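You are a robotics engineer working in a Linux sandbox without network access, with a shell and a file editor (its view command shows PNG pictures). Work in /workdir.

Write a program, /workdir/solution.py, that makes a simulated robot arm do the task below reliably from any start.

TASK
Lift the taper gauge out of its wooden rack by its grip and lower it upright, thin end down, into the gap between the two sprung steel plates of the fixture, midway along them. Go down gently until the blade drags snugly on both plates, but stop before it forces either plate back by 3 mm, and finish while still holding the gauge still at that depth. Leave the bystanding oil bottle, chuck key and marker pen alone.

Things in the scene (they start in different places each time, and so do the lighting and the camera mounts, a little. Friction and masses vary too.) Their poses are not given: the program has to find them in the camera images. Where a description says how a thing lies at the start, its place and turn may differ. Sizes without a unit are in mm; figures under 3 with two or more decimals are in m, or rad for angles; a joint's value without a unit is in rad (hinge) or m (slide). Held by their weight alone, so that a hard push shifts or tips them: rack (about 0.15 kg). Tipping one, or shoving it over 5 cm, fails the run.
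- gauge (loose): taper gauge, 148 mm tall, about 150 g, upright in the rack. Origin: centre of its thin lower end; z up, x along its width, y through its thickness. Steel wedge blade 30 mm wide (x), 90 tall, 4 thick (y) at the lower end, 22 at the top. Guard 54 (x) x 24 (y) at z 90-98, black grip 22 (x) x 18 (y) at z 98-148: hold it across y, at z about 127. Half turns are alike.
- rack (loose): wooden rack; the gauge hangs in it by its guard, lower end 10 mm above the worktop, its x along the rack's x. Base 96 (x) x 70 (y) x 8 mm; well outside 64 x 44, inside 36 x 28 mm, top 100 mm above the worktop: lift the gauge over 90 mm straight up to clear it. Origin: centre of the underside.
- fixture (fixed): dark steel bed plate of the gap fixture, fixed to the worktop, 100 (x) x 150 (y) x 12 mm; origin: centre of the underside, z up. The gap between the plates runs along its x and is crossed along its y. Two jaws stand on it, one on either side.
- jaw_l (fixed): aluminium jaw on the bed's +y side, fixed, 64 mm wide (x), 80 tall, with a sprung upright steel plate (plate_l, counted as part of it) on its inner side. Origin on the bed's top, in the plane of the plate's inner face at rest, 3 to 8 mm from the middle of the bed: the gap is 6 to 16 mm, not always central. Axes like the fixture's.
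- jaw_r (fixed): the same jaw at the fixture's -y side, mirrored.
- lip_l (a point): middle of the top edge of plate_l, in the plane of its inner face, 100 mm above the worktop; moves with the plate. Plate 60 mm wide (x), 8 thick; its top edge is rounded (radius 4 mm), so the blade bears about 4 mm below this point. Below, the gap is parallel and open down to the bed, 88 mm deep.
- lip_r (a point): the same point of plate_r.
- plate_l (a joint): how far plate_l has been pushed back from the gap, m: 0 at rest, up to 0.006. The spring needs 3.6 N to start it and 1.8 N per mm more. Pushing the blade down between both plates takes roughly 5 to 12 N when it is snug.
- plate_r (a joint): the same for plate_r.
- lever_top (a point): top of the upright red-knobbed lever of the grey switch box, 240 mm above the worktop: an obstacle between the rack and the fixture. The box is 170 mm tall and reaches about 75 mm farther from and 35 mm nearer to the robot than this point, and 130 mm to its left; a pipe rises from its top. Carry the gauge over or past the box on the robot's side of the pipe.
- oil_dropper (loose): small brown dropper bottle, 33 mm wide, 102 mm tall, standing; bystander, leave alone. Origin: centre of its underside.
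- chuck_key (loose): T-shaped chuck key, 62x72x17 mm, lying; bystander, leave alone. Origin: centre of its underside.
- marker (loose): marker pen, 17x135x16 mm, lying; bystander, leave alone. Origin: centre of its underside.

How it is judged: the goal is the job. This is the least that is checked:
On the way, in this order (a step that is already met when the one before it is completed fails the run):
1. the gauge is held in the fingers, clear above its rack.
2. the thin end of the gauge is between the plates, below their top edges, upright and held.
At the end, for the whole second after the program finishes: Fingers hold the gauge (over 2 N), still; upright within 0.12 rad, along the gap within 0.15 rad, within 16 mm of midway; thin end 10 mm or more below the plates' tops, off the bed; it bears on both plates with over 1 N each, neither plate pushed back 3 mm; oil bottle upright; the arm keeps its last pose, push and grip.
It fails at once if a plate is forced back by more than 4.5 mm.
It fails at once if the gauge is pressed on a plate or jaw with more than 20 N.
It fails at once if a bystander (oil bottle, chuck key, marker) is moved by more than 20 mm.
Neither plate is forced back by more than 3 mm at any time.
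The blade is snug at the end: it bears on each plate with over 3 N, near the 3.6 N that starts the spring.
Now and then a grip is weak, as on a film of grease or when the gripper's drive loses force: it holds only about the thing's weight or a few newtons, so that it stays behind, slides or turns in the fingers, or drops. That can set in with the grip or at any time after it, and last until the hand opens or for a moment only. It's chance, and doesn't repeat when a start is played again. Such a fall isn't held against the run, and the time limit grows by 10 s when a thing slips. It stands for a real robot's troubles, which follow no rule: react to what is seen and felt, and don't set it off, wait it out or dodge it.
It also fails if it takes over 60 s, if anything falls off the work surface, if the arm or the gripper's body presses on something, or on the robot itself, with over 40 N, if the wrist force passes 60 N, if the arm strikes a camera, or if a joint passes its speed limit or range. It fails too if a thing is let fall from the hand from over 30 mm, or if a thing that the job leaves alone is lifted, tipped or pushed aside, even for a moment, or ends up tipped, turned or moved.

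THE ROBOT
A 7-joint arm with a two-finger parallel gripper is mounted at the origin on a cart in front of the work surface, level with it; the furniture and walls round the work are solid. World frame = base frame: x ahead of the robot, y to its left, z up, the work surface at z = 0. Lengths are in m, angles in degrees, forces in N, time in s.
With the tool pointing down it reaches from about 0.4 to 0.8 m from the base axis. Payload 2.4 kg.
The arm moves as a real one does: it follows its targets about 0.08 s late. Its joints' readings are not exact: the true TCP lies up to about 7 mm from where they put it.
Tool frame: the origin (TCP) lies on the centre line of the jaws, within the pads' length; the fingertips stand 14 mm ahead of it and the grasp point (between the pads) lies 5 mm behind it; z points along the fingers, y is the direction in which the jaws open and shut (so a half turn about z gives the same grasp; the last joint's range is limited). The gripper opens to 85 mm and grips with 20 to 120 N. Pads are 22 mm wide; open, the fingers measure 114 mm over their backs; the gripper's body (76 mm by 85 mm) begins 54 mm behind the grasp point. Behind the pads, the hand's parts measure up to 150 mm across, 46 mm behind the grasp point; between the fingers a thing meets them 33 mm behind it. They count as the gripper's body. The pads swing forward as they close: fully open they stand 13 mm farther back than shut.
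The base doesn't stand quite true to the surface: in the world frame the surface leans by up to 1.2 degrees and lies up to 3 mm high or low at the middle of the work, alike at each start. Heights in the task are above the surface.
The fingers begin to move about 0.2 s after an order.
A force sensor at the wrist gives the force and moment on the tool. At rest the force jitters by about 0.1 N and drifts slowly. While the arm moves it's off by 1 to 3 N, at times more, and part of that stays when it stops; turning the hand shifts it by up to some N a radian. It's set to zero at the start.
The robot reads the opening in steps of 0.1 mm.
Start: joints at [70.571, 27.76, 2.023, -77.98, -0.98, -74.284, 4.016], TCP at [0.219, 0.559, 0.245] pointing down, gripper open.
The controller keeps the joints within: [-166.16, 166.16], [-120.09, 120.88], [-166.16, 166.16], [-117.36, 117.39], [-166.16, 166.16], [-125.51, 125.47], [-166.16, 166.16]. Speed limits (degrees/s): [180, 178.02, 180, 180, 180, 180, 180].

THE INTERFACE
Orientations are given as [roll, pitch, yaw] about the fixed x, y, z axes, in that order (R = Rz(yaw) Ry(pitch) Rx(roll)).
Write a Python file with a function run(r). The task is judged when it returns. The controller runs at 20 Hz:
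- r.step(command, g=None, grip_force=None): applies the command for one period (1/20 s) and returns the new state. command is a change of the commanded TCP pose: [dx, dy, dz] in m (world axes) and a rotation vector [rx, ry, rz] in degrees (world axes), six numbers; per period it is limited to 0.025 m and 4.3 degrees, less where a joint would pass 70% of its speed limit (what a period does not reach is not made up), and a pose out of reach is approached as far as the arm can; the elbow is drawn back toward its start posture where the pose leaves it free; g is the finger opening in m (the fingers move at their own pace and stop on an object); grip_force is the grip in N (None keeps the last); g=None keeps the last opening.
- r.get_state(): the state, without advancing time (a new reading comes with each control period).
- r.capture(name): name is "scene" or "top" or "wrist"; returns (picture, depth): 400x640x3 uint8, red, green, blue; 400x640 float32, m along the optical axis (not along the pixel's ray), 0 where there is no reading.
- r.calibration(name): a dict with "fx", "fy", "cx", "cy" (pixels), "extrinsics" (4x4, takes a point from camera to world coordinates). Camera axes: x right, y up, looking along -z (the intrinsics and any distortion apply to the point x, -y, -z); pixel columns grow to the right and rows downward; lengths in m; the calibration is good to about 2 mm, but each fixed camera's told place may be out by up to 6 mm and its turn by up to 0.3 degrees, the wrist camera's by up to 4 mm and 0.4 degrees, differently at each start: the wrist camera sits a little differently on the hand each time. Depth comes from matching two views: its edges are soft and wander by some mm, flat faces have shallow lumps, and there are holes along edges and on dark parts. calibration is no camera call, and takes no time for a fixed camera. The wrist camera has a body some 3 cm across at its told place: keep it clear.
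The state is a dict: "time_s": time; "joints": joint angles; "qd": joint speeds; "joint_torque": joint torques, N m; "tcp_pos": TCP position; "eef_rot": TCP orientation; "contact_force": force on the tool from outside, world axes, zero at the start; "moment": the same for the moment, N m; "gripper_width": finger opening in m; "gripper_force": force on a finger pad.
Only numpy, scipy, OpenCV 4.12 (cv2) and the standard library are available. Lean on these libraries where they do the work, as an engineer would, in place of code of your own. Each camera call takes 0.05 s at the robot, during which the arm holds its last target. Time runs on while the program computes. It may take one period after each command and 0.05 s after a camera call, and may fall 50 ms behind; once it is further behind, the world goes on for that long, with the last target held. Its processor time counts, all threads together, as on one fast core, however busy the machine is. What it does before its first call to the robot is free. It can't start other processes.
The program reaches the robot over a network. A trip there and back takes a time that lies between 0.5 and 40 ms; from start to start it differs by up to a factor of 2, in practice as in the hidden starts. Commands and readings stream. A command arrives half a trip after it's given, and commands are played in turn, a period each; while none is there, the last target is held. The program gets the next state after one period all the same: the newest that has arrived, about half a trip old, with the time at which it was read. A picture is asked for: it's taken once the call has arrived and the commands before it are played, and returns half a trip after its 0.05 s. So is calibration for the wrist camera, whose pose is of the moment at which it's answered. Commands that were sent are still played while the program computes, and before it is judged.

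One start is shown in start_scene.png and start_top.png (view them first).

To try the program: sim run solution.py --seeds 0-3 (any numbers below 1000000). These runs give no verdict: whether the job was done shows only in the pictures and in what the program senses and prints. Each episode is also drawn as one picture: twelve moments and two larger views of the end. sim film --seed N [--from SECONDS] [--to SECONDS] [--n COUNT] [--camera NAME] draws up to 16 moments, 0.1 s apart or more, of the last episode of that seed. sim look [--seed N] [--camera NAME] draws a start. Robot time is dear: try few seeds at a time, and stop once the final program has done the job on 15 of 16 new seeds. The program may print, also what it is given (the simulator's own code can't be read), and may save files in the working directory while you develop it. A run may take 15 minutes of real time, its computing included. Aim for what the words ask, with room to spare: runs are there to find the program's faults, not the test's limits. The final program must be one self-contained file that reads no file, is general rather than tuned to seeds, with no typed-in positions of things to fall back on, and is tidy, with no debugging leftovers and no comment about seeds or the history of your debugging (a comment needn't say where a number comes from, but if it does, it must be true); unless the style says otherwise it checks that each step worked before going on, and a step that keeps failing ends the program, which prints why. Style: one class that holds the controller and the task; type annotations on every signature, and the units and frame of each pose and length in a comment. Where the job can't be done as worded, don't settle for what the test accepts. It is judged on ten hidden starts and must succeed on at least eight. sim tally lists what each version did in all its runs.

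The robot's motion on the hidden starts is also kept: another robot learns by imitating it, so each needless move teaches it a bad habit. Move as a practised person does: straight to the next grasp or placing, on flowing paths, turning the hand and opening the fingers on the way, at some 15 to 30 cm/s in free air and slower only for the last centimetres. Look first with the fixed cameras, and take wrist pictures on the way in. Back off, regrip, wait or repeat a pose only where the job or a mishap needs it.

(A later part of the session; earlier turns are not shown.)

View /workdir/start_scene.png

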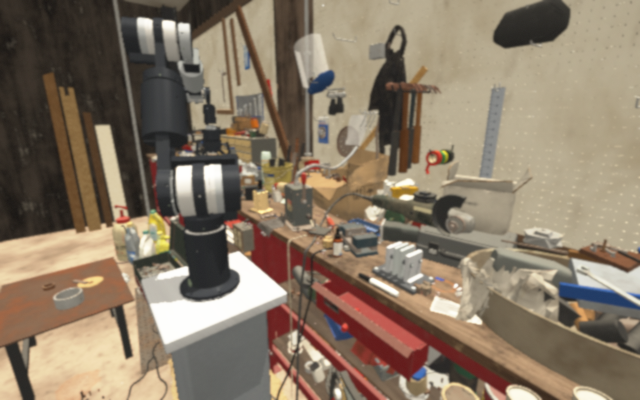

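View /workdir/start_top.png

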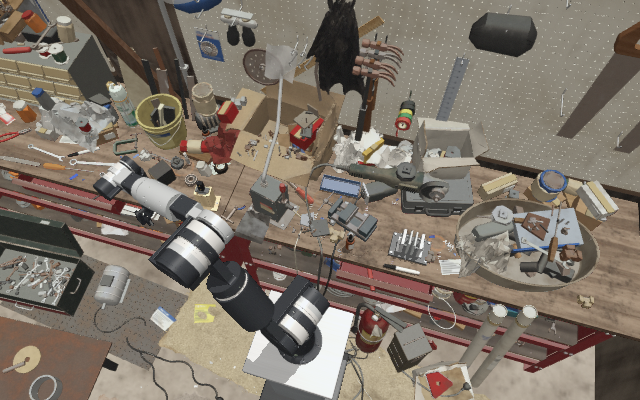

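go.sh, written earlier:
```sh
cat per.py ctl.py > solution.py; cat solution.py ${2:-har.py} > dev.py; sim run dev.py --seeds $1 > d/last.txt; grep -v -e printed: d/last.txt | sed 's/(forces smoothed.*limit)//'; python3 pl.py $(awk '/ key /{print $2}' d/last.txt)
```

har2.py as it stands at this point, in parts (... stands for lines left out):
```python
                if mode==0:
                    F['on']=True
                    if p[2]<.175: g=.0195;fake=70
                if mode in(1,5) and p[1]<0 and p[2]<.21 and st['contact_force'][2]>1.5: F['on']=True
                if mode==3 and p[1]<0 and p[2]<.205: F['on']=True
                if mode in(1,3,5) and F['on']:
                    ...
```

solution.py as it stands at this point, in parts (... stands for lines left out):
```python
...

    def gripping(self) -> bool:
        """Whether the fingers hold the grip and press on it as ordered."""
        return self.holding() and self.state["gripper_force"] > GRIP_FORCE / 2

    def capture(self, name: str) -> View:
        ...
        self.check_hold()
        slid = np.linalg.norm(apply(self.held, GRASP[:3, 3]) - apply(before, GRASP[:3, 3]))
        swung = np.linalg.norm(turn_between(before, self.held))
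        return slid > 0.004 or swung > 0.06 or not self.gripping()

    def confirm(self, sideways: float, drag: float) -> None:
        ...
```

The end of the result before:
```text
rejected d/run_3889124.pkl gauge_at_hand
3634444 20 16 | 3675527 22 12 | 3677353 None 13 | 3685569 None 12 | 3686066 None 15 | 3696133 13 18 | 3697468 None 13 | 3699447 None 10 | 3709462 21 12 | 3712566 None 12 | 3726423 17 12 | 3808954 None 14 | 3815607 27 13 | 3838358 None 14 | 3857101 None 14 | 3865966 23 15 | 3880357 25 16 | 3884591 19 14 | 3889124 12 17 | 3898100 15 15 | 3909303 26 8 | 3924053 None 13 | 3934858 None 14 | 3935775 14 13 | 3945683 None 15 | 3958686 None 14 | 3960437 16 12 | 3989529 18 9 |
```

```bash
cd /workdir; sh go.sh 18,24,26 | grep -v drawn; cp d/p.png d/p1.png; echo "MODES={3909303:1,3989529:1,3960437:4}" >> har2.py; sed -i "s/p\[2\]<.21 and st/p[2]<.215 and st/" har2.py; sh go.sh 16,18,26 har2.py; python3 -c "
import cv2,numpy as np,pickle
cv2.imwrite('d/p.png',np.vstack([cv2.imread('d/p1.png'),cv2.imread('d/p.png')]))
J=np.array([s[2]['joints'] for s in pickle.load(open('d/run_3712566.pkl','rb'))['steps']]);print(J.min(0).round(),J.max(0).round())"
```

View /workdir/d/p.png

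```text
seed 18: ran (11.58 s, 0.18 s of it while the program computed)
  peaks : {'wrist_N': 6.61, 'joint_speed': 0.31}
    key 3989529
    2.37 gauge_in_rack [551.  435.9  16. ] [ -0.   -0.9 101.8] share 0.92 cpu 0.013
    7.67 measure_fixture [ 491.3 -314.3   -7.1] [  1.2   0.2 -24.2] gap 6.89 share 0.67 cpu 0.016
    7.67 gauge_at_hand [ 0.2 -0.2 -0.7] [-0.1 -0.2 -0. ] share 0.99 cpu 0.023
    10.27 gauge_at_hand [-0.1 -0.2 -0.7] [-0.1 -0.1 -0. ] share 0.95 cpu 0.023
    the gauge is snug (gap 6.9 mm, drag 8.1 N, sideways -0.6 N, plates back about 1.3 mm, 0.4 mm from midway, 0.001 rad from square)
seed 24: ran (11.95 s, 0.22 s of it while the program computed)
  peaks : {'wrist_N': 7.02, 'joint_speed': 0.3}
    key 3712566
    2.24 gauge_in_rack [515.5 448.4  11.2] [ 0.8 -0.9 60. ] share 0.96 cpu 0.016
    7.54 measure_fixture [ 413.8 -313.7  -11.1] [ 1.3 -0.4  0.7] gap 10.12 share 0.92 cpu 0.013
    7.54 gauge_at_hand [ 0.5 -0.   0.5] [ 0.  -0.2 -0. ] share 0.97 cpu 0.020
    10.63 gauge_at_hand [0.1 0.1 0.6] [ 0.1 -0.1 -0. ] share 0.88 cpu 0.019
    the gauge is snug (gap 10.1 mm, drag 8.7 N, sideways -0.5 N, plates back about 1.5 mm, -0.0 mm from midway, 0.004 rad from square)
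seed 26: ran (11.48 s, 0.17 s of it while the program computed)
  peaks : {'wrist_N': 5.69, 'joint_speed': 0.3}
    key 3909303
    2.25 gauge_in_rack [541.1 429.7  13.7] [ 0.8 -0.7 60.9] share 0.92 cpu 0.014
    7.63 measure_fixture [ 525.5 -315.4   -9.5] [ 1.4 -0.4 12.1] gap 7.17 share 0.66 cpu 0.013
    7.63 gauge_at_hand [ 0.4 -0.1  0.5] [-0.1 -0.2 -0. ] share 0.86 cpu 0.016
    10.17 gauge_at_hand [ 1.1 -0.5  0.3] [-0.3 -0.6 -0. ] share 0.78 cpu 0.031
    the gauge is snug (gap 7.2 mm, drag 6.8 N, sideways -0.7 N, plates back about 1.2 mm, 0.7 mm from midway, 0.007 rad from square)
3 run
seed 16: ran (14.66 s, 0.18 s of it while the program computed)
  peaks : {'wrist_N': 7.58, 'joint_speed': 0.32}
    key 3960437
    mode 4
    2.05 gauge_in_rack [500.8 504.3  16.2] [ -0.2  -0.9 105.2] share 0.97 cpu 0.014
    the grip failed over the rack
    3.88 gauge_at_hand [-0.1 -0.3 -0.3] [-0.2  0.1 -0. ] share 1.00 cpu 0.034
    5.15 gauge_at_hand [-0.7  0.7 -3. ] [0.1 0.4 0.1] share 1.00 cpu 0.036
    10.22 measure_fixture [ 480.7 -349.5   -7.5] [ 1.2 -0.4 10. ] gap 10.40 share 0.86 cpu 0.012
    10.22 gauge_at_hand [ 0.2 -0.1  0.2] [-0.1 -0.  -0. ] share 0.99 cpu 0.019
    13.35 gauge_at_hand [ 0.4 -0.1  0. ] [-0.1 -0.2  0. ] share 0.96 cpu 0.022
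    the gauge is snug (gap 10.4 mm, drag 8.3 N, sideways 0.3 N, plates back about 1.5 mm, 0.8 mm from midway, 0.004 rad from square)
seed 18: ran (13.84 s, 0.17 s of it while the program computed)
  peaks : {'wrist_N': 6.6, 'joint_speed': 0.31}
    key 3989529
    mode 1
    2.35 gauge_in_rack [551.  435.9  15.7] [ -0.   -0.9 101.9] share 0.92 cpu 0.012
    7.70 measure_fixture [ 491.8 -314.4   -7.1] [  1.3   0.3 -24.2] gap 6.98 share 0.70 cpu 0.017
    7.70 gauge_at_hand [ 0.  -0.2 -0.3] [-0.1  0.  -0. ] share 0.99 cpu 0.025
    10.25 gauge_at_hand [ 0.7 -0.7  9. ] [-0.3 -0.2  0. ] share 0.79 cpu 0.029
    the gauge slipped in the fingers and stands in the gap
    10.74 gauge_at_hand [ 1.4 -1.3  8.5] [-0.6 -0.7  0.3] share 0.86 cpu 0.020
    11.58 gauge_at_hand [-1.2  0.1  0.1] [ 0.   0.7 -0. ] share 0.95 cpu 0.023
    12.53 gauge_at_hand [-1.4  0.2  0.2] [ 0.1  0.8 -0. ] share 0.97 cpu 0.021
    the gauge is snug (gap 7.0 mm, drag 7.6 N, sideways 0.0 N, plates back about 1.1 mm, 1.3 mm from midway, 0.002 rad from square)
seed 26: ran (13.84 s, 0.17 s of it while the program computed)
  peaks : {'wrist_N': 6.45, 'joint_speed': 0.3}
    key 3909303
    mode 1
    2.26 gauge_in_rack [541.1 429.7  13.8] [ 0.8 -0.7 60.8] share 0.95 cpu 0.010
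    7.64 measure_fixture [ 524.9 -315.7   -9.7] [ 1.3 -0.4 12.5] gap 7.16 share 0.65 cpu 0.016
    7.64 gauge_at_hand [0.6 0.5 0.3] [ 0.1 -0.3 -0. ] share 0.85 cpu 0.019
    10.18 gauge_at_hand [ 0.9 -0.2 10. ] [-0.  -0.4 -0. ] share 0.79 cpu 0.031
    the gauge slipped in the fingers and stands in the gap
    10.66 gauge_at_hand [ 1.  -0.9 10.5] [-0.1 -0.5 -0.4] share 0.83 cpu 0.032
    11.54 gauge_at_hand [-0.6  0.4 -0.7] [ 0.1 -0.1 -0. ] share 0.83 cpu 0.022
    12.53 gauge_at_hand [-0.5  0.3 -0.7] [-0.  -0.1 -0. ] share 0.77 cpu 0.025
    the gauge is snug (gap 7.2 mm, drag 7.5 N, sideways 0.5 N, plates back about 1.1 mm, 0.7 mm from midway, 0.003 rad from square)
seed 16 drawn, picture: /workdir/pics/film_58_16.png
seed 18 drawn, picture: /workdir/pics/film_58_18.png
seed 26 drawn, picture: /workdir/pics/film_58_26.png
3 run
[-28.   2. -28. -98.  -2. -88. -42.] [ 71.  43.   4. -57.   9. -60.   4.]
```

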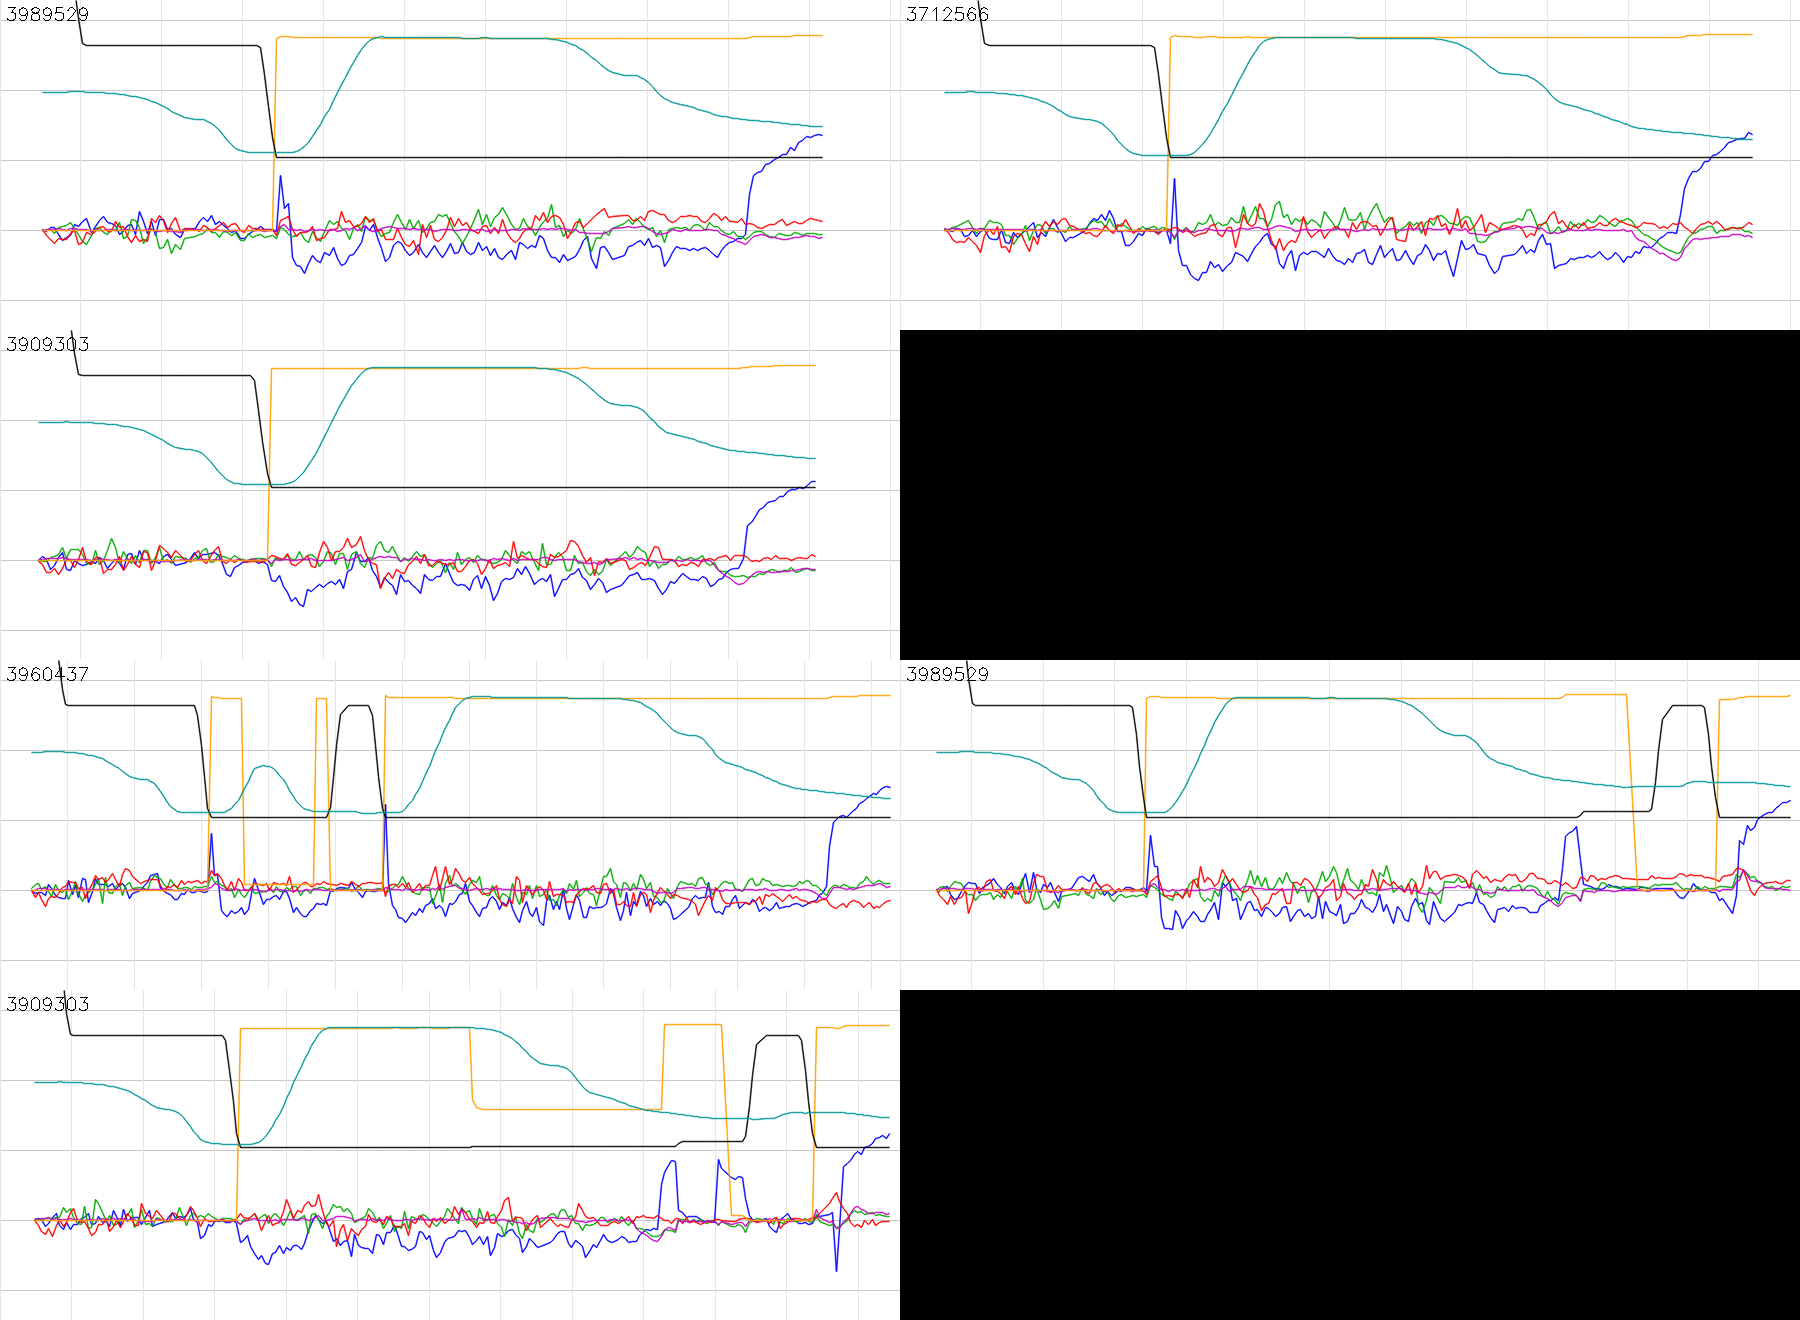

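```bash
cd /workdir; python3 - <<'E'
s=open('ctl.py').read()
s=s.replace('> GRIP_FORCE / 2','> 0.8 * GRIP_FORCE').replace("swung > 0.06 or not self.gripping()",'swung > 0.06 or self.state["gripper_force"] < 10')
open('ctl.py','w').write(s)
E
cat per.py ctl.py > solution.py; cat > chk.py <<'E'
import ast
t=ast.parse(open('solution.py').read())
for n in ast.walk(t):
    if isinstance(n,ast.FunctionDef) and (n.returns is None or any(a.annotation is None and a.arg!='self' for a in n.args.args)): print('untyped',n.name)
E
python3 chk.py; awk 'length>100' solution.py; grep -n -i -e seed -e DBG -e 'open(' solution.py; wc -l solution.py; cat ctl.py
```

```bash
cd /workdir; cat per.py
```

```text
836 solution.py
# ---------------------------------------------------------------- the controller and the task

PERIOD = 0.05        # s, one control step, and also one camera call
ATTEMPTS = 4         # tries of a step before giving up
FREE_SPEED = 0.28    # m/s in free air
ENTRY_SPEED = 0.05   # m/s with the blade loose in the gap
SNUG_SPEED = 0.015   # m/s with the blade on the plates
TURN_SPEED = 0.9     # rad/s
ACCELERATION = 0.6   # m/s^2
GRIP_FORCE = 70.0    # N
OPENING = 0.044      # m between the pads when they are clear of the grip
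SNUG_TRAVEL = 0.012  # m down from feeling both plates, which pushes each back by 1.2 mm
LEAST_DRAG = 2.0     # N, more than this means that the blade is on both plates
MOST_DRAG = 15.0     # N, the hardest push down the gap
SENSOR_BACK = 0.15   # m from the TCP back to the force sensor, along tool z
GRASP = pose_of((0, 0, 0.122), (np.pi, 0, 0))  # the tool in the gauge frame
OVER_RACK = pose_of((0, 0, 0.075)) @ GRASP     # the tool in the rack frame, for the picture


class GaugeTask:
    """Moves the arm and does the job."""

    def __init__(self, robot: Any) -> None:
        """Survey the scene from where the arm stands."""
        self.robot = robot
        self.state = robot.get_state()
        self.target = self.hand()    # commanded tool pose, world
        self.velocity = np.zeros(3)  # commanded, m/s, world
        self.opening = OPENING       # commanded, m
        top, scene, self.wrist = (self.capture(name) for name in ("top", "scene", "wrist"))
        error = mount_error(self.wrist, self.target, self.state["gripper_width"])
        self.mount = pose_of(-error) @ inv(self.target) @ self.wrist.pose  # camera, tool frame
        fixture = find_fixture(top)
        self.lever = find_lever(top, scene)                                # m, world
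        rack = find_rack(top, self.lever, fixture[:3, 3])
        self.rack = facing(rack, self.target[:3, 0])                       # pose, world
        self.fixture = facing(fixture, fixture[:3, 3])                     # pose, world
        self.held = inv(GRASP)   # pose of the gauge, tool frame
        self.tare = np.zeros(6)  # force (N) and moment (N m) with the gauge hanging free, world
        self.gap = 0.0           # m between the plates at rest, once measured
        self.touch_z = 0.0       # m, fixture z of the thin end when the blade fills the gap
        self.felt_z: Optional[float] = None  # m, fixture z of the thin end when the drag set in

    # ------------------------------------------------------------ senses

    def hand(self) -> Array:
        """Measured tool pose (world)."""
        turn = Rotation.from_euler("xyz", self.state["eef_rot"], degrees=True)
        return pose_of(self.state["tcp_pos"], turn.as_rotvec())

    def blade(self) -> Array:
        """Pose of the held gauge in the fixture frame."""
        return inv(self.fixture) @ self.hand() @ self.held

    def wrench(self) -> Array:
        """Force (N) and moment (N m) on the tool, world axes."""
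        return np.r_[self.state["contact_force"], self.state["moment"]]

    def plate_forces(self) -> tuple[float, float]:
        """The plates' push (N) on the blade along fixture y and z.

        The sideways push comes from the moment, which is the steadier reading.
        """
        force, moment = (self.wrench() - self.tare).reshape(2, 3) @ self.fixture[:3, :3]
        arm = local(self.fixture, self.state["tcp_pos"])[2] + SENSOR_BACK - BEARING_Z
        return moment[0] / arm, force[2]

    def holding(self) -> bool:
        """Whether the fingers stand at the thickness of the gauge's grip."""
        return 0.014 < self.state["gripper_width"] < 0.0205

    def gripping(self) -> bool:
        """Whether the fingers hold the grip and press on it as ordered."""
        return self.holding() and self.state["gripper_force"] > 0.8 * GRIP_FORCE

    def capture(self, name: str) -> View:
        """A picture with its told calibration, for a camera at rest."""
        image, depth = self.robot.capture(name)
        told = self.robot.calibration(name)
        return View(image=image, depth=depth, pose=np.array(told["extrinsics"]),
                    **{key: told[key] for key in ("fx", "fy", "cx", "cy")})

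    def look(self) -> View:
        """A wrist picture, posed at the moment it was taken, so the arm need not settle."""
        before, then = self.hand(), self.state["time_s"]
        image, depth = self.robot.capture("wrist")
        self.state = self.robot.get_state()
        share = 1 - PERIOD / max(self.state["time_s"] - then, PERIOD)
        pose = blend(before, self.hand(), share) @ self.mount
        return View(**{**vars(self.wrist), "image": image, "depth": depth, "pose": pose})

    def measure_hold(self, view: View, play: float = 0.007) -> bool:
        """Update where the gauge is in the hand, give or take play (rad); False if not seen."""
        hand = view.pose @ inv(self.mount)
        gauge = gauge_at_hand(view, hand @ inv(GRASP), play)
        if gauge is not None:
            self.held = inv(hand) @ gauge
        return gauge is not None

    def check_hold(self) -> None:
        """Look where the gauge is in the closed hand."""
        if not any(self.measure_hold(self.look()) for _ in range(ATTEMPTS)):
            raise RuntimeError("the gauge is not seen between the fingers")

    # ------------------------------------------------------------ motion

    def step(self, target: Array) -> None:
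        """Command a tool pose (world) for one period."""
        shift = target[:3, 3] - self.target[:3, 3]
        command = np.r_[shift, np.degrees(turn_between(self.target, target))]
        self.state = self.robot.step(command, g=self.opening, grip_force=GRIP_FORCE)
        self.target, self.velocity = target, shift / PERIOD

    def brake(self) -> None:
        """Come to rest quickly along the present direction."""
        for velocity in np.linspace(self.velocity, 0, 4)[1:]:
            self.step(pose_of(velocity * PERIOD) @ self.target)

    def move(self, goal: Array, via: Sequence[Any] = (), end_speed: float = 0.0,
             unturned: float = 0.0, as_long_as: Optional[Callable[[], bool]] = None) -> bool:
        """Flow to a tool pose (world), rounding the corners at the via points (m, world).

        The hand turns on the way, after the first unturned m, and arrives at end_speed (m/s).
        Breaks off and gives False once as_long_as no longer holds.
        """
        start, load = self.target, self.wrench()[:3]
        path, distance = curve([start[:3, 3], *via, goal[:3, 3]])
        length = max(distance[-1], 1e-4)
        angle = max(np.linalg.norm(turn_between(start, goal)), 1e-3)
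        cruise = min(FREE_SPEED, TURN_SPEED * (length - unturned) / angle)
        done = speed = 0.0
        while done < length:
            easing = min(np.sqrt(1.6 * ACCELERATION * (length - done)), 8 * (length - done) + 0.008)
            speed = min(cruise, speed + ACCELERATION * PERIOD, max(easing, end_speed))
            done = min(length, done + speed * PERIOD)
            target = blend(start, goal, max(0.0, done - unturned) / (length - unturned))
            target[:3, 3] = [np.interp(done, distance, axis) for axis in path.T]
            self.step(target)
            if np.linalg.norm(self.wrench()[:3] - load) > 22:
                self.step(blend(self.target, self.hand(), 0.7))
                self.step(self.hand())
                raise RuntimeError("the hand ran into something")
            if as_long_as and not as_long_as():
                return False
        return True

    def close_fingers(self) -> bool:
        """Close the hand; True if it then holds the grip firmly."""
        self.opening, firm = 0.0, 0
        for _ in range(18):
            self.step(self.target)
            firm = firm + 1 if self.gripping() else 0
            if firm == 2:
                return True
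        return False

    def open_fingers(self) -> None:
        """Open the hand until the pads are clear of the grip."""
        self.opening = OPENING
        for _ in range(40):
            self.step(self.target)
            if self.state["gripper_width"] > OPENING - 0.008:
                return
        raise RuntimeError("the fingers do not open")

    # ------------------------------------------------------------ the job

    def grasp(self) -> bool:
        """Go to the gauge in its rack and take it by the grip."""
        above = self.rack @ OVER_RACK
        self.move(above, [(*above[:2, 3], max(above[2, 3], self.target[2, 3]))], end_speed=0.04)
        gauge = gauge_in_rack(self.look(), self.rack)
        if gauge is None:
            print("the gauge is not seen in its rack")
            return False
        self.rack = gauge @ pose_of((0, 0, -HANG_Z))
        self.move(gauge @ GRASP, [apply(gauge, (0, 0, GAUGE_TOP + 0.02))], end_speed=0.04)
        self.held = inv(GRASP)
        return self.close_fingers()

    def grasp_anew(self) -> bool:
        """Close the open hand on the gauge that stands between its fingers."""
        self.measure_hold(self.look(), play=0.03)
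        self.move(self.hand() @ self.held @ GRASP, end_speed=0.02)
        self.held = inv(GRASP)
        return self.close_fingers()

    def over_fixture(self) -> Array:
        """Tool pose (world) from which the camera looks past the blade down the gap."""
        return self.fixture @ pose_of((-0.01, self.mount[1, 3], PLATE_TOP + 0.055)) @ GRASP

    def carry(self) -> bool:
        """Lift the gauge out and take it past the switch box; False if it stays in the rack."""
        goal = self.over_fixture()
        x, y = self.lever[0] - 0.06, self.lever[1]  # m, world: on the robot's side of the lever
        z = 0.22 + GRASP[2, 3]                      # m, world: thin end 50 mm above the box
        sides = [(x, y + 0.17, z), (x, y - 0.08, z)]
        sides.sort(key=lambda point: abs(point[1] - self.rack[1, 3]))
        via = [apply(self.rack, (0, 0, 0.17)), apply(self.rack, (0, 0, z - 0.005)), *sides,
               (*goal[:2, 3], z)]

        def at_rack() -> bool:
            return np.hypot(*local(self.rack, self.state["tcp_pos"])[:2]) < 0.03

        def secure() -> bool:
            return self.gripping() if at_rack() else self.holding()

        if self.move(goal, via, end_speed=0.03, unturned=0.11, as_long_as=secure):
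            return True
        recoverable = at_rack()
        self.brake()
        if not recoverable:
            raise RuntimeError("the gauge fell from the fingers on the way")
        print("the grip failed over the rack")
        self.hang_up()
        return False

    def hang_up(self) -> None:
        """Let the gauge back down into its rack, if it is still in the fingers."""
        if self.holding() and self.measure_hold(self.look()):
            goal = self.rack @ pose_of((0, 0, HANG_Z + 0.002)) @ inv(self.held)
            if not self.move(goal, [(*goal[:2, 3], self.target[2, 3])] * 2,
                             as_long_as=self.holding):
                self.brake()

    def fetch(self) -> None:
        """Bring the gauge from its rack to above the fixture."""
        for _ in range(ATTEMPTS):
            at_grip = np.linalg.norm(local(self.rack, self.target[:3, 3])) < HANG_Z + GAUGE_TOP
            grasped = self.grasp_anew() if at_grip else self.grasp()
            if grasped and self.carry():
                return
            self.open_fingers()
        raise RuntimeError("the gauge could not be taken from its rack")

    def sight_gap(self) -> None:
        """Measure the gap and the blade in one picture, so that the camera's errors cancel."""
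        for _ in range(ATTEMPTS):
            view = self.look()
            found = measure_fixture(view, self.fixture)
            if found is not None and self.measure_hold(view):
                self.fixture, self.gap = found
                self.touch_z = BEARING_Z - (self.gap - THIN_END) / (2 * TAPER)
                self.felt_z = None
                return
        raise RuntimeError("the gap and the held gauge could not both be measured")

    def line_up(self) -> None:
        """Bring the thin end down to the mouth of the gap, zeroing the forces on the way."""
        corner, mouth = (self.fixture @ pose_of((0, 0, PLATE_TOP + height)) @ inv(self.held)
                         for height in (0.035, 0.012))
        self.move(mouth, [corner[:3, 3]], end_speed=ENTRY_SPEED)
        readings = []
        for _ in range(6):
            self.step(pose_of(-ENTRY_SPEED * PERIOD * self.fixture[:3, 2]) @ self.target)
            readings.append(self.wrench())
        self.tare = np.median(readings[2:], axis=0)

    def lower(self) -> bool:
        """Go down to the snug depth, yielding sideways; False if the blade catches or is lost.

        The depth counts from where the drag sets in, kept near to what the gap's width predicts.
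        """
        speed = np.linalg.norm(self.velocity)
        while self.holding():
            sideways, drag = self.plate_forces()
            early = self.blade()[2, 3] - self.touch_z  # m, fixture z
            if early > 0.004 and drag > min(3.5 + abs(sideways), 8):
                self.step(self.hand())
                return False
            if self.felt_z is None and early < 0.003 and drag > LEAST_DRAG + 0.7 * abs(sideways):
                self.felt_z = self.touch_z + max(early, -0.004)
            z = (inv(self.fixture) @ self.target @ self.held)[2, 3]
            left = z - (self.felt_z or self.touch_z - 0.003) + SNUG_TRAVEL  # m, fixture z
            if drag > MOST_DRAG or left < 0.0001:
                return True
            speed = min(np.clip(3 * (left - SNUG_TRAVEL), SNUG_SPEED, ENTRY_SPEED),
                        speed + ACCELERATION * PERIOD, left / PERIOD)
            self.give_way(sideways, speed * PERIOD)
        return False

    def give_way(self, sideways: float, down: float) -> None:
        """One step down (m) the gap, yielding to a sideways push (N, fixture y)."""
        across = 6e-5 * np.clip(sideways - np.clip(sideways, -0.3, 0.3), -5, 5)  # m
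        self.step(pose_of(self.fixture[:3, :3] @ (0, across, -down)) @ self.target)

    def balance(self) -> Array:
        """Come to rest with both plates pushing alike; gives their push (N, fixture y and z)."""
        forces = []
        for _ in range(20):
            forces.append(self.plate_forces())
            push = np.mean(forces[-3:], axis=0)
            if len(forces) > 3 and abs(push[0]) < 0.8:
                break
            self.give_way(forces[-1][0], 0.0)
        return push

    def withdraw(self) -> None:
        """Pull the blade straight out of the gap, to look again."""
        goal = self.over_fixture()
        self.move(goal, [(*self.target[:2, 3], goal[2, 3])] * 2)

    def regrip(self) -> None:
        """Take a fresh hold of the gauge while it stands in the gap, and set it upright."""
        for _ in range(ATTEMPTS):
            lost = not self.holding()
            self.open_fingers()
            if lost:
                self.move(self.fixture @ pose_of((0, 0, self.touch_z + 0.015)) @ GRASP)
                self.held = inv(self.target) @ self.fixture @ pose_of((0, 0, self.touch_z))
            if self.grasp_anew():
                break
        else:
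            raise RuntimeError("no firm grip on the gauge in the gap")
        self.check_hold()
        blade = self.blade()
        x, y, _ = apply(blade, (0, 0, BEARING_Z - blade[2, 3]))  # m, fixture: where it bears
        self.move(self.fixture @ pose_of((x, y, blade[2, 3])) @ inv(self.held))

    def slipped(self) -> bool:
        """Look whether the gauge has moved in the fingers, and feel whether they still grip."""
        before = self.held
        self.check_hold()
        slid = np.linalg.norm(apply(self.held, GRASP[:3, 3]) - apply(before, GRASP[:3, 3]))
        swung = np.linalg.norm(turn_between(before, self.held))
        return slid > 0.004 or swung > 0.06 or self.state["gripper_force"] < 10

    def confirm(self, sideways: float, drag: float) -> None:
        """Check the gauge's last pose and the plates' push (N, fixture y and z), and report."""
        blade = self.blade()
        pushed = (self.touch_z - blade[2, 3]) * TAPER  # m, each plate along fixture y
        turn = np.linalg.norm(turn_between(np.eye(4), blade))
        summary = (f"gap {1e3 * self.gap:.1f} mm, drag {drag:.1f} N, sideways {sideways:.1f} N, "
                   f"plates back about {1e3 * pushed:.1f} mm, "
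                   f"{1e3 * blade[0, 3]:.1f} mm from midway, {turn:.3f} rad from square")
        snug = drag > LEAST_DRAG and abs(sideways) < 2 and 0.0003 < pushed < 0.0025
        if not snug or turn > 0.1 or abs(blade[0, 3]) > 0.012:
            raise RuntimeError(f"the gauge does not sit as it should ({summary})")
        print(f"the gauge is snug ({summary})")

    def seat(self) -> None:
        """Lower the gauge from the mouth of the gap until it is snug and firmly held."""
        for _ in range(ATTEMPTS):
            push = self.balance() if self.lower() else None
            lost = not self.holding()
            slipped = lost or self.slipped()
            if push is not None and not slipped:
                self.confirm(*push)
                return
            if lost or (slipped and self.blade()[2, 3] < self.touch_z + 0.005):
                print("the gauge slipped in the fingers and stands in the gap")
                self.regrip()
            else:
                print("the blade caught above its depth")
                self.withdraw()
                self.sight_gap()
                self.line_up()
        raise RuntimeError("the gauge keeps slipping or catching in the gap")

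    def perform(self) -> None:
        """Do the job; raises RuntimeError with the reason if it cannot be done."""
        self.fetch()
        self.sight_gap()
        self.line_up()
        self.seat()


def run(r: Any) -> None:
    """Entry point: do the job with the robot r, or say why not."""
    try:
        GaugeTask(r).perform()
    except RuntimeError as reason:
        print(f"stopped: {reason}")
```

```text
"""Take the taper gauge from its rack and lower it snugly between the sprung plates.

Units are m, rad, s and N unless a comment says otherwise. A pose is a 4x4 matrix that
takes points from a thing's own frame to the frame named beside it.
  world:   the robot's base frame.
  tool:    origin at the TCP, z along the fingers, y across the jaws, x toward the camera.
  gauge:   origin at the thin end, z toward the grip, y through the blade.
  rack:    origin on the worktop under the gauge, z up.
  fixture: origin on the worktop under the middle of the gap, x along the gap, z up.
"""
from itertools import product
from types import SimpleNamespace
from typing import Any, Callable, Optional, Sequence

import cv2
import numpy as np
from numpy.linalg import inv
from scipy.interpolate import BSpline
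from scipy.spatial.transform import Rotation

cv2.setNumThreads(1)
Array = np.ndarray
View = SimpleNamespace  # image (RGB), depth (m), fx, fy, cx, cy (px), pose (camera, world)


# ---------------------------------------------------------------- geometry

def pose_of(position: Sequence[float], turn: Sequence[float] = (0, 0, 0)) -> Array:
    """Pose from a position (m) and a rotation vector (rad), both in the parent frame."""
    pose = np.eye(4)
    pose[:3, :3] = Rotation.from_rotvec(turn).as_matrix()
    pose[:3, 3] = position
    return pose


def apply(pose: Array, points: Any) -> Array:
    """Points (m) taken from a pose's own frame to its parent frame."""
    return np.asarray(points) @ pose[:3, :3].T + pose[:3, 3]


def local(pose: Array, points: Any) -> Array:
    """Points (m) taken from a pose's parent frame to its own frame."""
    return (np.asarray(points) - pose[:3, 3]) @ pose[:3, :3]


def turn_between(start: Array, goal: Array) -> Array:
    """Rotation vector (rad, parent frame) that turns one pose into another."""
    return Rotation.from_matrix(goal[:3, :3] @ start[:3, :3].T).as_rotvec()


def blend(start: Array, goal: Array, share: float) -> Array:
    """The pose a share of the way from one pose to another in the same frame."""
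    pose = pose_of((0, 0, 0), share * turn_between(start, goal)) @ start
    pose[:3, 3] = start[:3, 3] + share * (goal[:3, 3] - start[:3, 3])
    return pose


def curve(corners: Sequence[Any]) -> tuple[Array, Array]:
    """Points (m, world) on a path that rounds a polygon's corners, and their distances (m)."""
    degree = min(2, len(corners) - 1)
    knots = np.r_[np.zeros(degree), np.linspace(0, 1, len(corners) - degree + 1), np.ones(degree)]
    path = BSpline(knots, np.array(corners), degree)(np.linspace(0, 1, 300))
    return path, np.r_[0, np.cumsum(np.linalg.norm(np.diff(path, axis=0), axis=1))]


def facing(pose: Array, direction: Array) -> Array:
    """The pose or its half turn about z, whichever has its x nearer the direction."""
    return pose if pose[:3, 0] @ direction >= 0 else pose @ pose_of((0, 0, 0), (0, 0, np.pi))


def box(width: float, thickness: float, bottom: float, top: float, y: float = 0.0) -> Array:
    """Corners (m, the thing's own frame) of an upright box; the odd rows are its top."""
    return np.array(list(product((-width / 2, width / 2),
                                 (y - thickness / 2, y + thickness / 2), (bottom, top))))


def rounded(width: float, thickness: float, bottom: float, top: float, radius: float) -> Array:
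    """Corners (m, the thing's own frame) of an upright box with all its edges rounded."""
    core = box(width - 2 * radius, thickness - 2 * radius, bottom + radius, top - radius)
    fan = np.array([way for way in product(range(4), repeat=3) if sum(way) == 3])
    fan = radius * fan / np.linalg.norm(fan, axis=1, keepdims=True)
    return (core + np.sign(core - core.mean(0)) * fan[:, None]).reshape(-1, 3)


def plate(y: float) -> Array:
    """Corners (m, fixture frame) of a round-topped plate centred at y."""
    return np.vstack([box(0.06, 0.008 * np.cos(a), 0.012, BEARING_Z + 0.004 * np.sin(a), y)
                      for a in (0.0, 0.6, 1.2)])


# ---------------------------------------------------------------- the things

PLATE_TOP = 0.100    # m, fixture z
BEARING_Z = 0.096    # m, fixture z at which the blade bears on the plates
JAW_TOP = 0.092      # m, fixture z
JAW_SETBACK = 0.027  # m, from a plate's inner face to the middle of its jaw
RACK_TOP = 0.100     # m, rack z
HANG_Z = 0.010       # m, rack z of the thin end
KNOB_Z = 0.228       # m, height of the middle of the lever's knob
GAUGE_TOP = 0.148    # m, gauge z
THIN_END = 0.004     # m, the blade's least thickness
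PAD_WIDTH = 0.022    # m, along tool x
TAPER = 0.1          # slope of each face of the blade

# Convex parts of the gauge (m, gauge frame), nearest to the wrist camera first.
GRIP = rounded(0.022, 0.018, 0.098, GAUGE_TOP, 0.003)
GUARD = rounded(0.054, 0.024, 0.090, 0.098, 0.002)
BLADE = np.vstack([box(0.03, THIN_END, 0, 0), box(0.03, 0.022, 0.09, 0.09)])
# The gauge's side view as rectangles: half width, middle z, half height (m, gauge frame).
SIDE_VIEW = ((0.015, 0.045, 0.045), (0.027, 0.094, 0.004), (0.011, 0.123, 0.025))

# Rough looks for the top camera: corners (m, own frame), RGB of the top, RGB of the sides.
WORKTOP_RGB = (140, 115, 95)
RACK_LOOK = [(box(0.096, 0.070, 0.000, 0.008), (235, 205, 150), (140, 115, 75)),
             (box(0.064, 0.044, 0.008, 0.100), (235, 205, 150), (140, 115, 75)),
             (box(0.054, 0.024, 0.100, 0.108), (95, 95, 98), (55, 55, 55)),
             (box(0.022, 0.018, 0.108, 0.158), (35, 35, 35), (22, 22, 22))]
FIXTURE_LOOK = [(box(0.100, 0.150, 0.000, 0.012), (98, 98, 102), (55, 55, 55)),
                (box(0.064, 0.012, 0.012, JAW_TOP, -0.033), (240, 238, 235), (135, 133, 130)),
                (box(0.064, 0.012, 0.012, JAW_TOP, 0.033), (240, 238, 235), (135, 133, 130)),
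                (box(0.060, 0.008, 0.012, PLATE_TOP, -0.0095), (200, 192, 192), (112, 105, 105)),
                (box(0.060, 0.008, 0.012, PLATE_TOP, 0.0095), (200, 192, 192), (112, 105, 105))]
GREY_AND_YELLOW = np.float32([[0.33, 0.33, 0.33], [0.5, 1.0, -1.5]])  # from RGB


# ---------------------------------------------------------------- cameras

def project(view: View, points: Array) -> Array:
    """Column (px), row (px) and depth (m) of points (m, world)."""
    x, y, z = np.moveaxis(local(view.pose, points), -1, 0)
    return np.stack([view.cx - view.fx * x / z, view.cy + view.fy * y / z, -z], -1)


def rays(view: View, column: Any, row: Any) -> Array:
    """The pixels' rays (world axes), per m of depth."""
    return np.stack([(column - view.cx) / view.fx, (view.cy - row) / view.fy,
                     -np.ones(np.shape(row))], -1) @ view.pose[:3, :3].T


def at_height(view: View, column: Any, row: Any, z: float) -> Array:
    """Where (m, world) the pixels' rays meet the height z (m, world)."""
    ray = rays(view, column, row)
    return view.pose[:3, 3] + ray * (z - view.pose[2, 3]) / ray[..., 2:]


def cloud(view: View, stride: int) -> tuple[Array, Array]:
    """Measured points (m, world) and their RGB, at every stride-th pixel."""
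    row, column = (stride * i for i in np.nonzero(view.depth[::stride, ::stride]))
    points = view.pose[:3, 3] + rays(view, column, row) * view.depth[row, column, None]
    return points, view.image[row, column]


def sample(picture: Array, pixels: Array) -> Array:
    """A picture's values nearest to the pixels (column, row)."""
    column = np.clip(np.rint(pixels[..., 0]), 0, picture.shape[1] - 1).astype(int)
    row = np.clip(np.rint(pixels[..., 1]), 0, picture.shape[0] - 1).astype(int)
    return picture[row, column]


# ---------------------------------------------------------------- search in the fixed views

def peaks(view: View, response: Array, z: float) -> Array:
    """Reachable points (m, world) at height z where the response peaks, strongest first."""
    row, column = np.nonzero((response > 0) & (response == cv2.dilate(response, np.ones((9, 9)))))
    points = at_height(view, column, row, z)[np.argsort(-response[row, column])]
    reach = np.hypot(points[:, 0], points[:, 1])
    return points[(reach > 0.38) & (reach < 0.82) & (points[:, 0] > 0)]


def depth_miss(view: View, points: Array) -> Array:
    """How far (m, along the optical axis) the points (m, world) are from a measured surface."""
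    nearest = cv2.erode(np.where(view.depth > 0, view.depth, np.inf), np.ones((7, 7)))
    pixels = project(view, points)
    return abs(sample(nearest, pixels) - pixels[:, 2])


def confirmed_by_depth(view: View, points: Array) -> Array:
    """Those of the points (m, world) near which the camera measures a surface."""
    return points[depth_miss(view, points) < 0.08]


def match(view: View, look: list, place: Array, yaw: float) -> tuple[float, Array, float]:
    """Draw a thing near a place (m, world); give its likeness, best place and yaw (rad)."""
    slack, zoom = 10, 3  # px, and the drawing's oversampling
    pose = pose_of((*place[:2], 0), (0, 0, yaw))
    corners = apply(pose, [part[0] for part in look])
    pixels = project(view, corners)[..., :2]
    low = np.floor(pixels.min((0, 1))).astype(int) - 2
    high = np.ceil(pixels.max((0, 1))).astype(int) + 3
    if (low < slack).any() or (high + slack > view.depth.shape[::-1]).any():
        return -1.0, place, yaw
    drawing = np.full((*(zoom * (high - low)[::-1]), 3), WORKTOP_RGB, np.uint8)
    pixels = np.rint((pixels - low) * zoom + 1).astype(np.int32)
    distance = np.linalg.norm(corners.mean(1)[:, :2] - view.pose[:2, 3], axis=1)
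    for i in np.lexsort((-distance, corners[:, 0, 2])):
        cv2.fillConvexPoly(drawing, cv2.convexHull(pixels[i]), look[i][2])
        cv2.fillConvexPoly(drawing, cv2.convexHull(pixels[i, 1::2].copy()), look[i][1])
    drawing = cv2.resize(drawing, tuple(high - low), interpolation=cv2.INTER_AREA)
    window = view.image[low[1] - slack:high[1] + slack, low[0] - slack:high[0] + slack]
    window, drawing = (cv2.transform(np.float32(p), GREY_AND_YELLOW) for p in (window, drawing))
    _, score, _, best = cv2.minMaxLoc(cv2.matchTemplate(window, drawing, cv2.TM_CCOEFF_NORMED))
    return score, at_height(view, *(project(view, pose[:3, 3])[:2] + best - slack), 0.0), yaw


def best_match(view: View, look: list, places: Array, name: str) -> Array:
    """Rough pose (world) of the thing, which stands near one of the places (m, world)."""
    trials = [match(view, look, p, yaw) for p in places for yaw in np.arange(18) * np.pi / 18]
    if not trials:
        raise RuntimeError(f"nothing in the top view looks like the {name}")
    _, place, yaw = max(trials, key=lambda trial: trial[0])
    score, place, yaw = max((match(view, look, place, yaw + turn)
                             for turn in np.linspace(-0.2, 0.2, 11)), key=lambda trial: trial[0])
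    if score < 0.25:
        raise RuntimeError(f"the {name} is not recognised in the top view")
    return pose_of(place, (0, 0, yaw))


def find_rack(top: View, lever: Array, fixture: Array) -> Array:
    """Rough pose (world) of the rack: a black grip over wood that stands on the worktop.

    Seen from the fixture (m, world), it lies beyond the lever (m, world).
    """
    value = np.float32(top.image.max(2))
    black = cv2.blur(cv2.morphologyEx(value, cv2.MORPH_BLACKHAT, np.ones((15, 15))) - value, (3, 3))
    places = confirmed_by_depth(top, peaks(top, black, 0.14))
    below = sample(cv2.blur(top.image, (5, 5)), project(top, places - (0, 0, 0.1)))
    red, green, blue = np.float32(below).T
    wooden = green - blue > 0.06 * (red + green + blue)
    feet = project(top, places * (1, 1, 0))
    depth = sample(top.depth, feet)
    standing = (depth == 0) | (abs(depth - feet[:, 2]) < 0.115)
    way = (lever - fixture)[:2]
    beyond = (places - lever)[:, :2] @ way / np.linalg.norm(way) > 0.1
    return best_match(top, RACK_LOOK, places[wooden & standing & beyond][:5], "rack")


def find_fixture(top: View) -> Array:
    """Rough pose (world) of the fixture: bright, thin stripes standing side by side."""
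    stripes = cv2.morphologyEx(np.float32(top.image[..., 2]), cv2.MORPH_TOPHAT, np.ones((7, 7)))
    places = confirmed_by_depth(top, peaks(top, cv2.GaussianBlur(stripes, (0, 0), 6), JAW_TOP))
    return best_match(top, FIXTURE_LOOK, places[:6], "fixture")


def red_spots(view: View) -> Array:
    """How much redder each pixel is than its surroundings."""
    redness = cv2.GaussianBlur(np.float32(view.image) @ np.float32([1, -1.5, 0.5]), (0, 0), 1.2)
    return cv2.morphologyEx(redness, cv2.MORPH_TOPHAT, np.ones((11, 11)))


def find_lever(top: View, scene: View) -> Array:
    """The lever's knob (m, world): the point at its height that is a red spot in both views."""
    from_top, from_side = red_spots(top), red_spots(scene)
    places = confirmed_by_depth(scene, peaks(top, from_top, KNOB_Z))
    redness = np.minimum(sample(from_top, project(top, places)),
                         sample(cv2.dilate(from_side, np.ones((9, 9))), project(scene, places)))
    if not (redness > 20).any():
        raise RuntimeError("the switch box's lever is not seen, so no safe way is known")
    return places[np.argmax(redness * (1 - depth_miss(scene, places) / 0.15))]


# ---------------------------------------------------------------- measuring in the wrist view

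def mount_error(view: View, hand: Array, opening: float) -> Array:
    """How far (m, tool frame) the open pads appear from where they are; hand: tool, world."""
    x, y, z = local(hand, cloud(view, 1)[0]).T
    pads = (z > -0.028) & (z < -0.01) & (abs(abs(y) - opening / 2) < 0.015) & (abs(x) < 0.022)
    x, y = x[pads], y[pads]
    if min((y < 0).sum(), (y > 0).sum()) < 100:
        raise RuntimeError("the wrist camera does not see the finger pads")
    front = np.median(x[x > np.percentile(x, 97) - 0.0015])
    inner = (x < front - 0.004) & (x > front - 0.015)
    left, right = (np.percentile(side * y[inner & (side * y > 0)], 20) for side in (1, -1))
    return np.array([front - PAD_WIDTH / 2, (left - right) / 2, 0.0])


def on_worktop(points: Array, rough: Array) -> Array:
    """The rough pose (world) set onto the worktop's plane among the points (m, world)."""
    near = local(rough, points)
    near = near[(abs(near[:, 2]) < 0.03) & (np.hypot(near[:, 0], near[:, 1]) < 0.2)][::5]
    if len(near) < 100:
        raise RuntimeError("the wrist camera does not see the worktop")
    terms = np.c_[near[:, :2], np.ones(len(near))]
    plane = np.array([0, 0, np.percentile(near[:, 2], 35)])
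    for band in (0.005, 0.004, 0.003, 0.002, 0.002, 0.0015):
        flat = abs(terms @ plane - near[:, 2]) < band
        plane = np.linalg.lstsq(terms[flat], near[flat, 2], rcond=None)[0]
    return rough @ pose_of((0, 0, plane[2]), (plane[1], -plane[0], 0))


def outline(view: View, pose: Array, parts: Sequence[Array], shades: Sequence[int]) -> Array:
    """Visible outline of convex parts (m, own frame; nearest first) at a pose (world).

    A part's shade is +1 if it is lighter than its ground, -1 if darker, 0 if either.
    Each row holds a point (m, own frame), its outward direction in the picture and its shade.
    """
    covered = np.zeros(view.depth.shape, np.uint8)
    rows = [np.empty((0, 6))]
    for corners, shade in zip(parts, shades):
        pixels = np.float32(project(view, apply(pose, corners))[:, :2])
        hull = cv2.convexHull(pixels, returnPoints=False).ravel()
        for a, b in zip(hull, np.roll(hull, -1)):
            run = pixels[b] - pixels[a]
            length = np.hypot(*run)
            if length < 8:
                continue
            share = np.arange(3, length - 2, 3)[:, None] / length
            points = corners[a] + share * (corners[b] - corners[a])
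            seen = project(view, apply(pose, points))
            depth = sample(view.depth, seen)
            free = (sample(covered, seen) == 0) & ((depth == 0) | (depth > seen[:, 2] - 0.01))
            labels = np.tile((run[1] / length, -run[0] / length, shade), (free.sum(), 1))
            rows.append(np.c_[points[free], labels])
        polygon = np.rint(pixels[hull]).astype(np.int32)
        cv2.fillConvexPoly(covered, polygon, 1)
        cv2.polylines(covered, [polygon], True, 1, 5)
    return np.vstack(rows)


def edge_offsets(image: Array, pixels: Array, normals: Array, shade: Array,
                 span: int) -> tuple[Array, Array]:
    """Distance (px) along each normal to the picture's edge, and whether there is one."""
    steps = np.arange(-span - 1, span + 1.01, 0.25)
    grid = np.float32(pixels[:, None, :2] + steps[:, None] * normals[:, None])
    profile = cv2.remap(image, grid, None, cv2.INTER_CUBIC, borderMode=cv2.BORDER_REPLICATE)
    drop = cv2.blur(profile[:, :-8] - profile[:, 8:], (4, 1), anchor=(2, 0))
    drop = cv2.blur(drop, (2, 1), anchor=(0, 0))
    strength = np.linalg.norm(drop, axis=2) * (drop.sum(2) * shade[:, None] >= 0)
    steps = steps[4:-4]
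    crest = strength == cv2.dilate(strength, np.ones((1, 5)))
    crest[:, [0, -1]] = False
    merit = np.minimum(strength, 60) * (crest & (strength > 8)) * np.exp(-(steps / span) ** 2)
    return steps[merit.argmax(1)], merit.max(1) > 0


def refine(view: View, pose: Array, edges: Array, tops: Array, freedom: Sequence[float],
           spans: Sequence[int]) -> tuple[Array, float, float]:
    """Fit a thing's outline to the picture's edges, and points on its top faces to the depth.

    edges come from outline(), tops are in m in the thing's frame, pose is in the world.
    freedom is the expected error of the shift (m), the turn (rad) and the spread (m) of the
    thing's two y halves; spans are the search widths (px) in turn.
    Gives the pose (world), the spread (m) and the share of the outline that was found.
    """
    def seen(points: Array, change: Array) -> Array:
        spread = np.outer(np.sign(points[:, 1]), (0, change[6] / 2, 0))
        return project(view, apply(pose @ pose_of(change[:3] + pivot, change[3:6]),
                                   points + spread - pivot))

    image, pivot, freedom = np.float32(view.image), tops.mean(0), np.asarray(freedom)
    rim, normals, shade = edges[:, :3], edges[:, 3:5], edges[:, 5]
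    if len(rim) < 20:
        return pose, 0.0, 0.0
    count, points, change = len(rim), np.vstack([rim, tops]), np.zeros(7)
    for span in spans:
        now = seen(points, change)
        slope = np.stack([(seen(points, change + 1e-3 * nudge) - now) / 1e-3
                          for nudge in np.diag(freedom)], -1)
        offset, found = edge_offsets(image, now[:count], normals, shade, span)
        depth = sample(view.depth, now[count:])
        error = np.r_[offset, 1e3 * (depth - now[count:, 2])]  # px, mm
        slope = np.r_[np.einsum("ni,nij->nj", normals, slope[:count, :2]), 1e3 * slope[count:, 2]]
        update = np.zeros(7)
        for scale in (span, span / 2, span / 3, span / 3):
            weight = 0.3 * np.r_[found, depth > 0] / (1 + ((error - slope @ update) / scale) ** 2)
            update = np.linalg.solve((slope.T * weight) @ slope + np.eye(7),
                                     (slope.T * weight) @ error - change / freedom)
        change += update * freedom
    share = np.mean(found & (abs(error - slope @ update)[:count] < 1.2))
    return pose @ pose_of(change[:3] + pivot, change[3:6]) @ pose_of(-pivot), change[6], share


def refine_gauge(view: View, guess: Array, edges: Array, turn: Sequence[float]) -> Optional[Array]:
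    """The gauge's pose (world) from a guess good to about turn (rad), or None."""
    tops = np.array([*product(np.linspace(0.016, 0.024, 5), np.linspace(-0.008, 0.008, 7), [0.098]),
                     *product(np.linspace(-0.006, 0.006, 5), np.linspace(-0.004, 0.004, 4),
                              [GAUGE_TOP])])
    pose, _, share = refine(view, guess, edges, tops,
                            (0.003, 0.003, 0.003, *turn, 1e-6), (9, 5, 3, 2))
    pixels = project(view, apply(pose, tops))
    at_depth = abs(sample(view.depth, pixels) - pixels[:, 2]) < 0.0025
    return pose if share > 0.5 and at_depth.sum() >= 6 else None


def gauge_in_rack(view: View, rack: Array) -> Optional[Array]:
    """Pose (world) of the gauge hanging near the rough rack pose (world), or None."""
    points, colours = cloud(view, 2)
    rack = on_worktop(points, rack)
    points = local(rack, points)
    level = ((np.hypot(points[:, 0], points[:, 1]) < 0.04)
             & (abs(points[:, 2] - HANG_Z - GAUGE_TOP) < 0.005))
    points, colours = points[level], np.float32(colours[level])
    blackness = np.maximum(120 - colours.max(1) - 2 * np.ptp(colours, axis=1), 0)
    bins = np.linspace(-0.0405, 0.0405, 82)  # m, rack frame
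    votes = np.histogram2d(points[:, 0], points[:, 1], (bins, bins), weights=blackness)[0]
    votes = cv2.GaussianBlur(cv2.blur(votes, (17, 21)), (0, 0), 2)  # the grip's top, in mm
    middle = bins[list(np.unravel_index(votes.argmax(), votes.shape))] + 0.0005
    top = points[(abs(points[:, :2] - middle) < 0.009).all(1) & (blackness > 0)]
    if len(top) < 30:
        return None
    guess = rack @ pose_of((*middle, np.median(top[:, 2]) - GAUGE_TOP))
    edges = outline(view, guess, (GRIP, GUARD), (-1, -1))
    return refine_gauge(view, guess, edges, (0.003, 0.003, 0.1))


def gauge_at_hand(view: View, nominal: Array, play: float) -> Optional[Array]:
    """Pose (world) of the gauge between the fingers, or None.

    It may have slid or swung along the pads from its nominal pose (world), and is out of
    their plane by about play (rad).
    """
    pivot = (0, 0, 0.127)  # m, gauge frame
    points = local(nominal, cloud(view, 2)[0]) - pivot
    points = points[(abs(points[:, 1]) < 0.004) & (np.linalg.norm(points, axis=1) < 0.13)
                    & (points[:, 2] < 0.032)]
    if len(points) < 30:
        return None
    _, first = np.unique(np.rint(points[:, ::2] / 0.0025), axis=0, return_index=True)
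    x, _, z = np.float32(points[first]).T
    dx, dz, swing = np.float32(np.mgrid[-9:10:3, -32:15:2, -600:601:50].reshape(3, -1, 1) / 1e3)
    across = abs((x - dx) * np.cos(swing) - (z - dz) * np.sin(swing))
    up = (x - dx) * np.sin(swing) + (z - dz) * np.cos(swing) + pivot[2]
    miss = np.min([np.maximum(across - w, abs(up - mid) - h) for w, mid, h in SIDE_VIEW], axis=0)
    best = np.argmin(np.minimum(abs(miss), 0.004).sum(1))
    guess = (nominal @ pose_of((dx[best, 0], 0, dz[best, 0] + pivot[2]), (0, swing[best, 0], 0))
             @ pose_of(np.negative(pivot)))
    edges = outline(view, guess, (GRIP, GUARD, BLADE), (-1, 0, 0))
    beside_pads = (edges[:, 2] > 0.098) & (abs(edges[:, 1]) > 0.0065)
    return refine_gauge(view, guess, edges[~beside_pads], (play, 0.05, play))


def measure_fixture(view: View, rough: Array) -> Optional[tuple[Array, float]]:
    """Pose (world) and gap width (m) of the fixture near its rough pose (world), or None."""
    points = cloud(view, 2)[0]
    rough = on_worktop(points, rough)
    points = local(rough, points)
    points = points[(abs(points - (0, 0, BEARING_Z)) < (0.055, 0.065, 0.008)).all(1)]
    high = points[:, 2] > BEARING_Z
    if high.sum() < 50:
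        return None
    bins = np.linspace(-0.08, 0.08, 321)  # m, across the gap
    middle, gap = np.mgrid[-0.02:0.02:0.0005, 0.005:0.0175:0.0005].reshape(2, -1)
    trials = []
    for yaw in np.linspace(-0.15, 0.15, 21):
        y = points @ (-np.sin(yaw), np.cos(yaw), 0)
        score = np.zeros(len(gap))
        for chosen, setback in ((high, 0.004), (~high, JAW_SETBACK)):
            counts = np.float32(np.histogram(y[chosen], bins)[0])
            counts = cv2.GaussianBlur(counts[None], (31, 1), 5)[0]
            for side in (-1, 1):
                score += np.interp(middle + side * (gap / 2 + setback), bins[1:] - 0.00025, counts)
        trials.append((score.max(), yaw, middle[score.argmax()], gap[score.argmax()]))
    _, yaw, middle, gap = max(trials)
    turned = pose_of((0, 0, 0), (0, 0, yaw))
    midway = np.percentile(local(turned, points[high])[:, 0], (2, 98)).mean()
    guess = rough @ turned @ pose_of((midway, middle, 0))
    edges = outline(view, guess, [plate(side * (gap / 2 + 0.004)) for side in (-1, 1)], (1, 1))
    tops = np.array([(x, side * (gap / 2 + JAW_SETBACK + dy), JAW_TOP) for x, side, dy in
                     product(np.linspace(-0.025, 0.025, 15), (-1, 1), (-0.0015, 0, 0.0015))])
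    pose, spread, share = refine(view, guess, edges, tops,
                                 (0.003, 0.001, 0.001, 0.003, 0.003, 0.02, 0.002), (4, 3, 2))
    return (pose, gap + spread) if share > 0.3 and 0.005 < gap + spread < 0.017 else None
```

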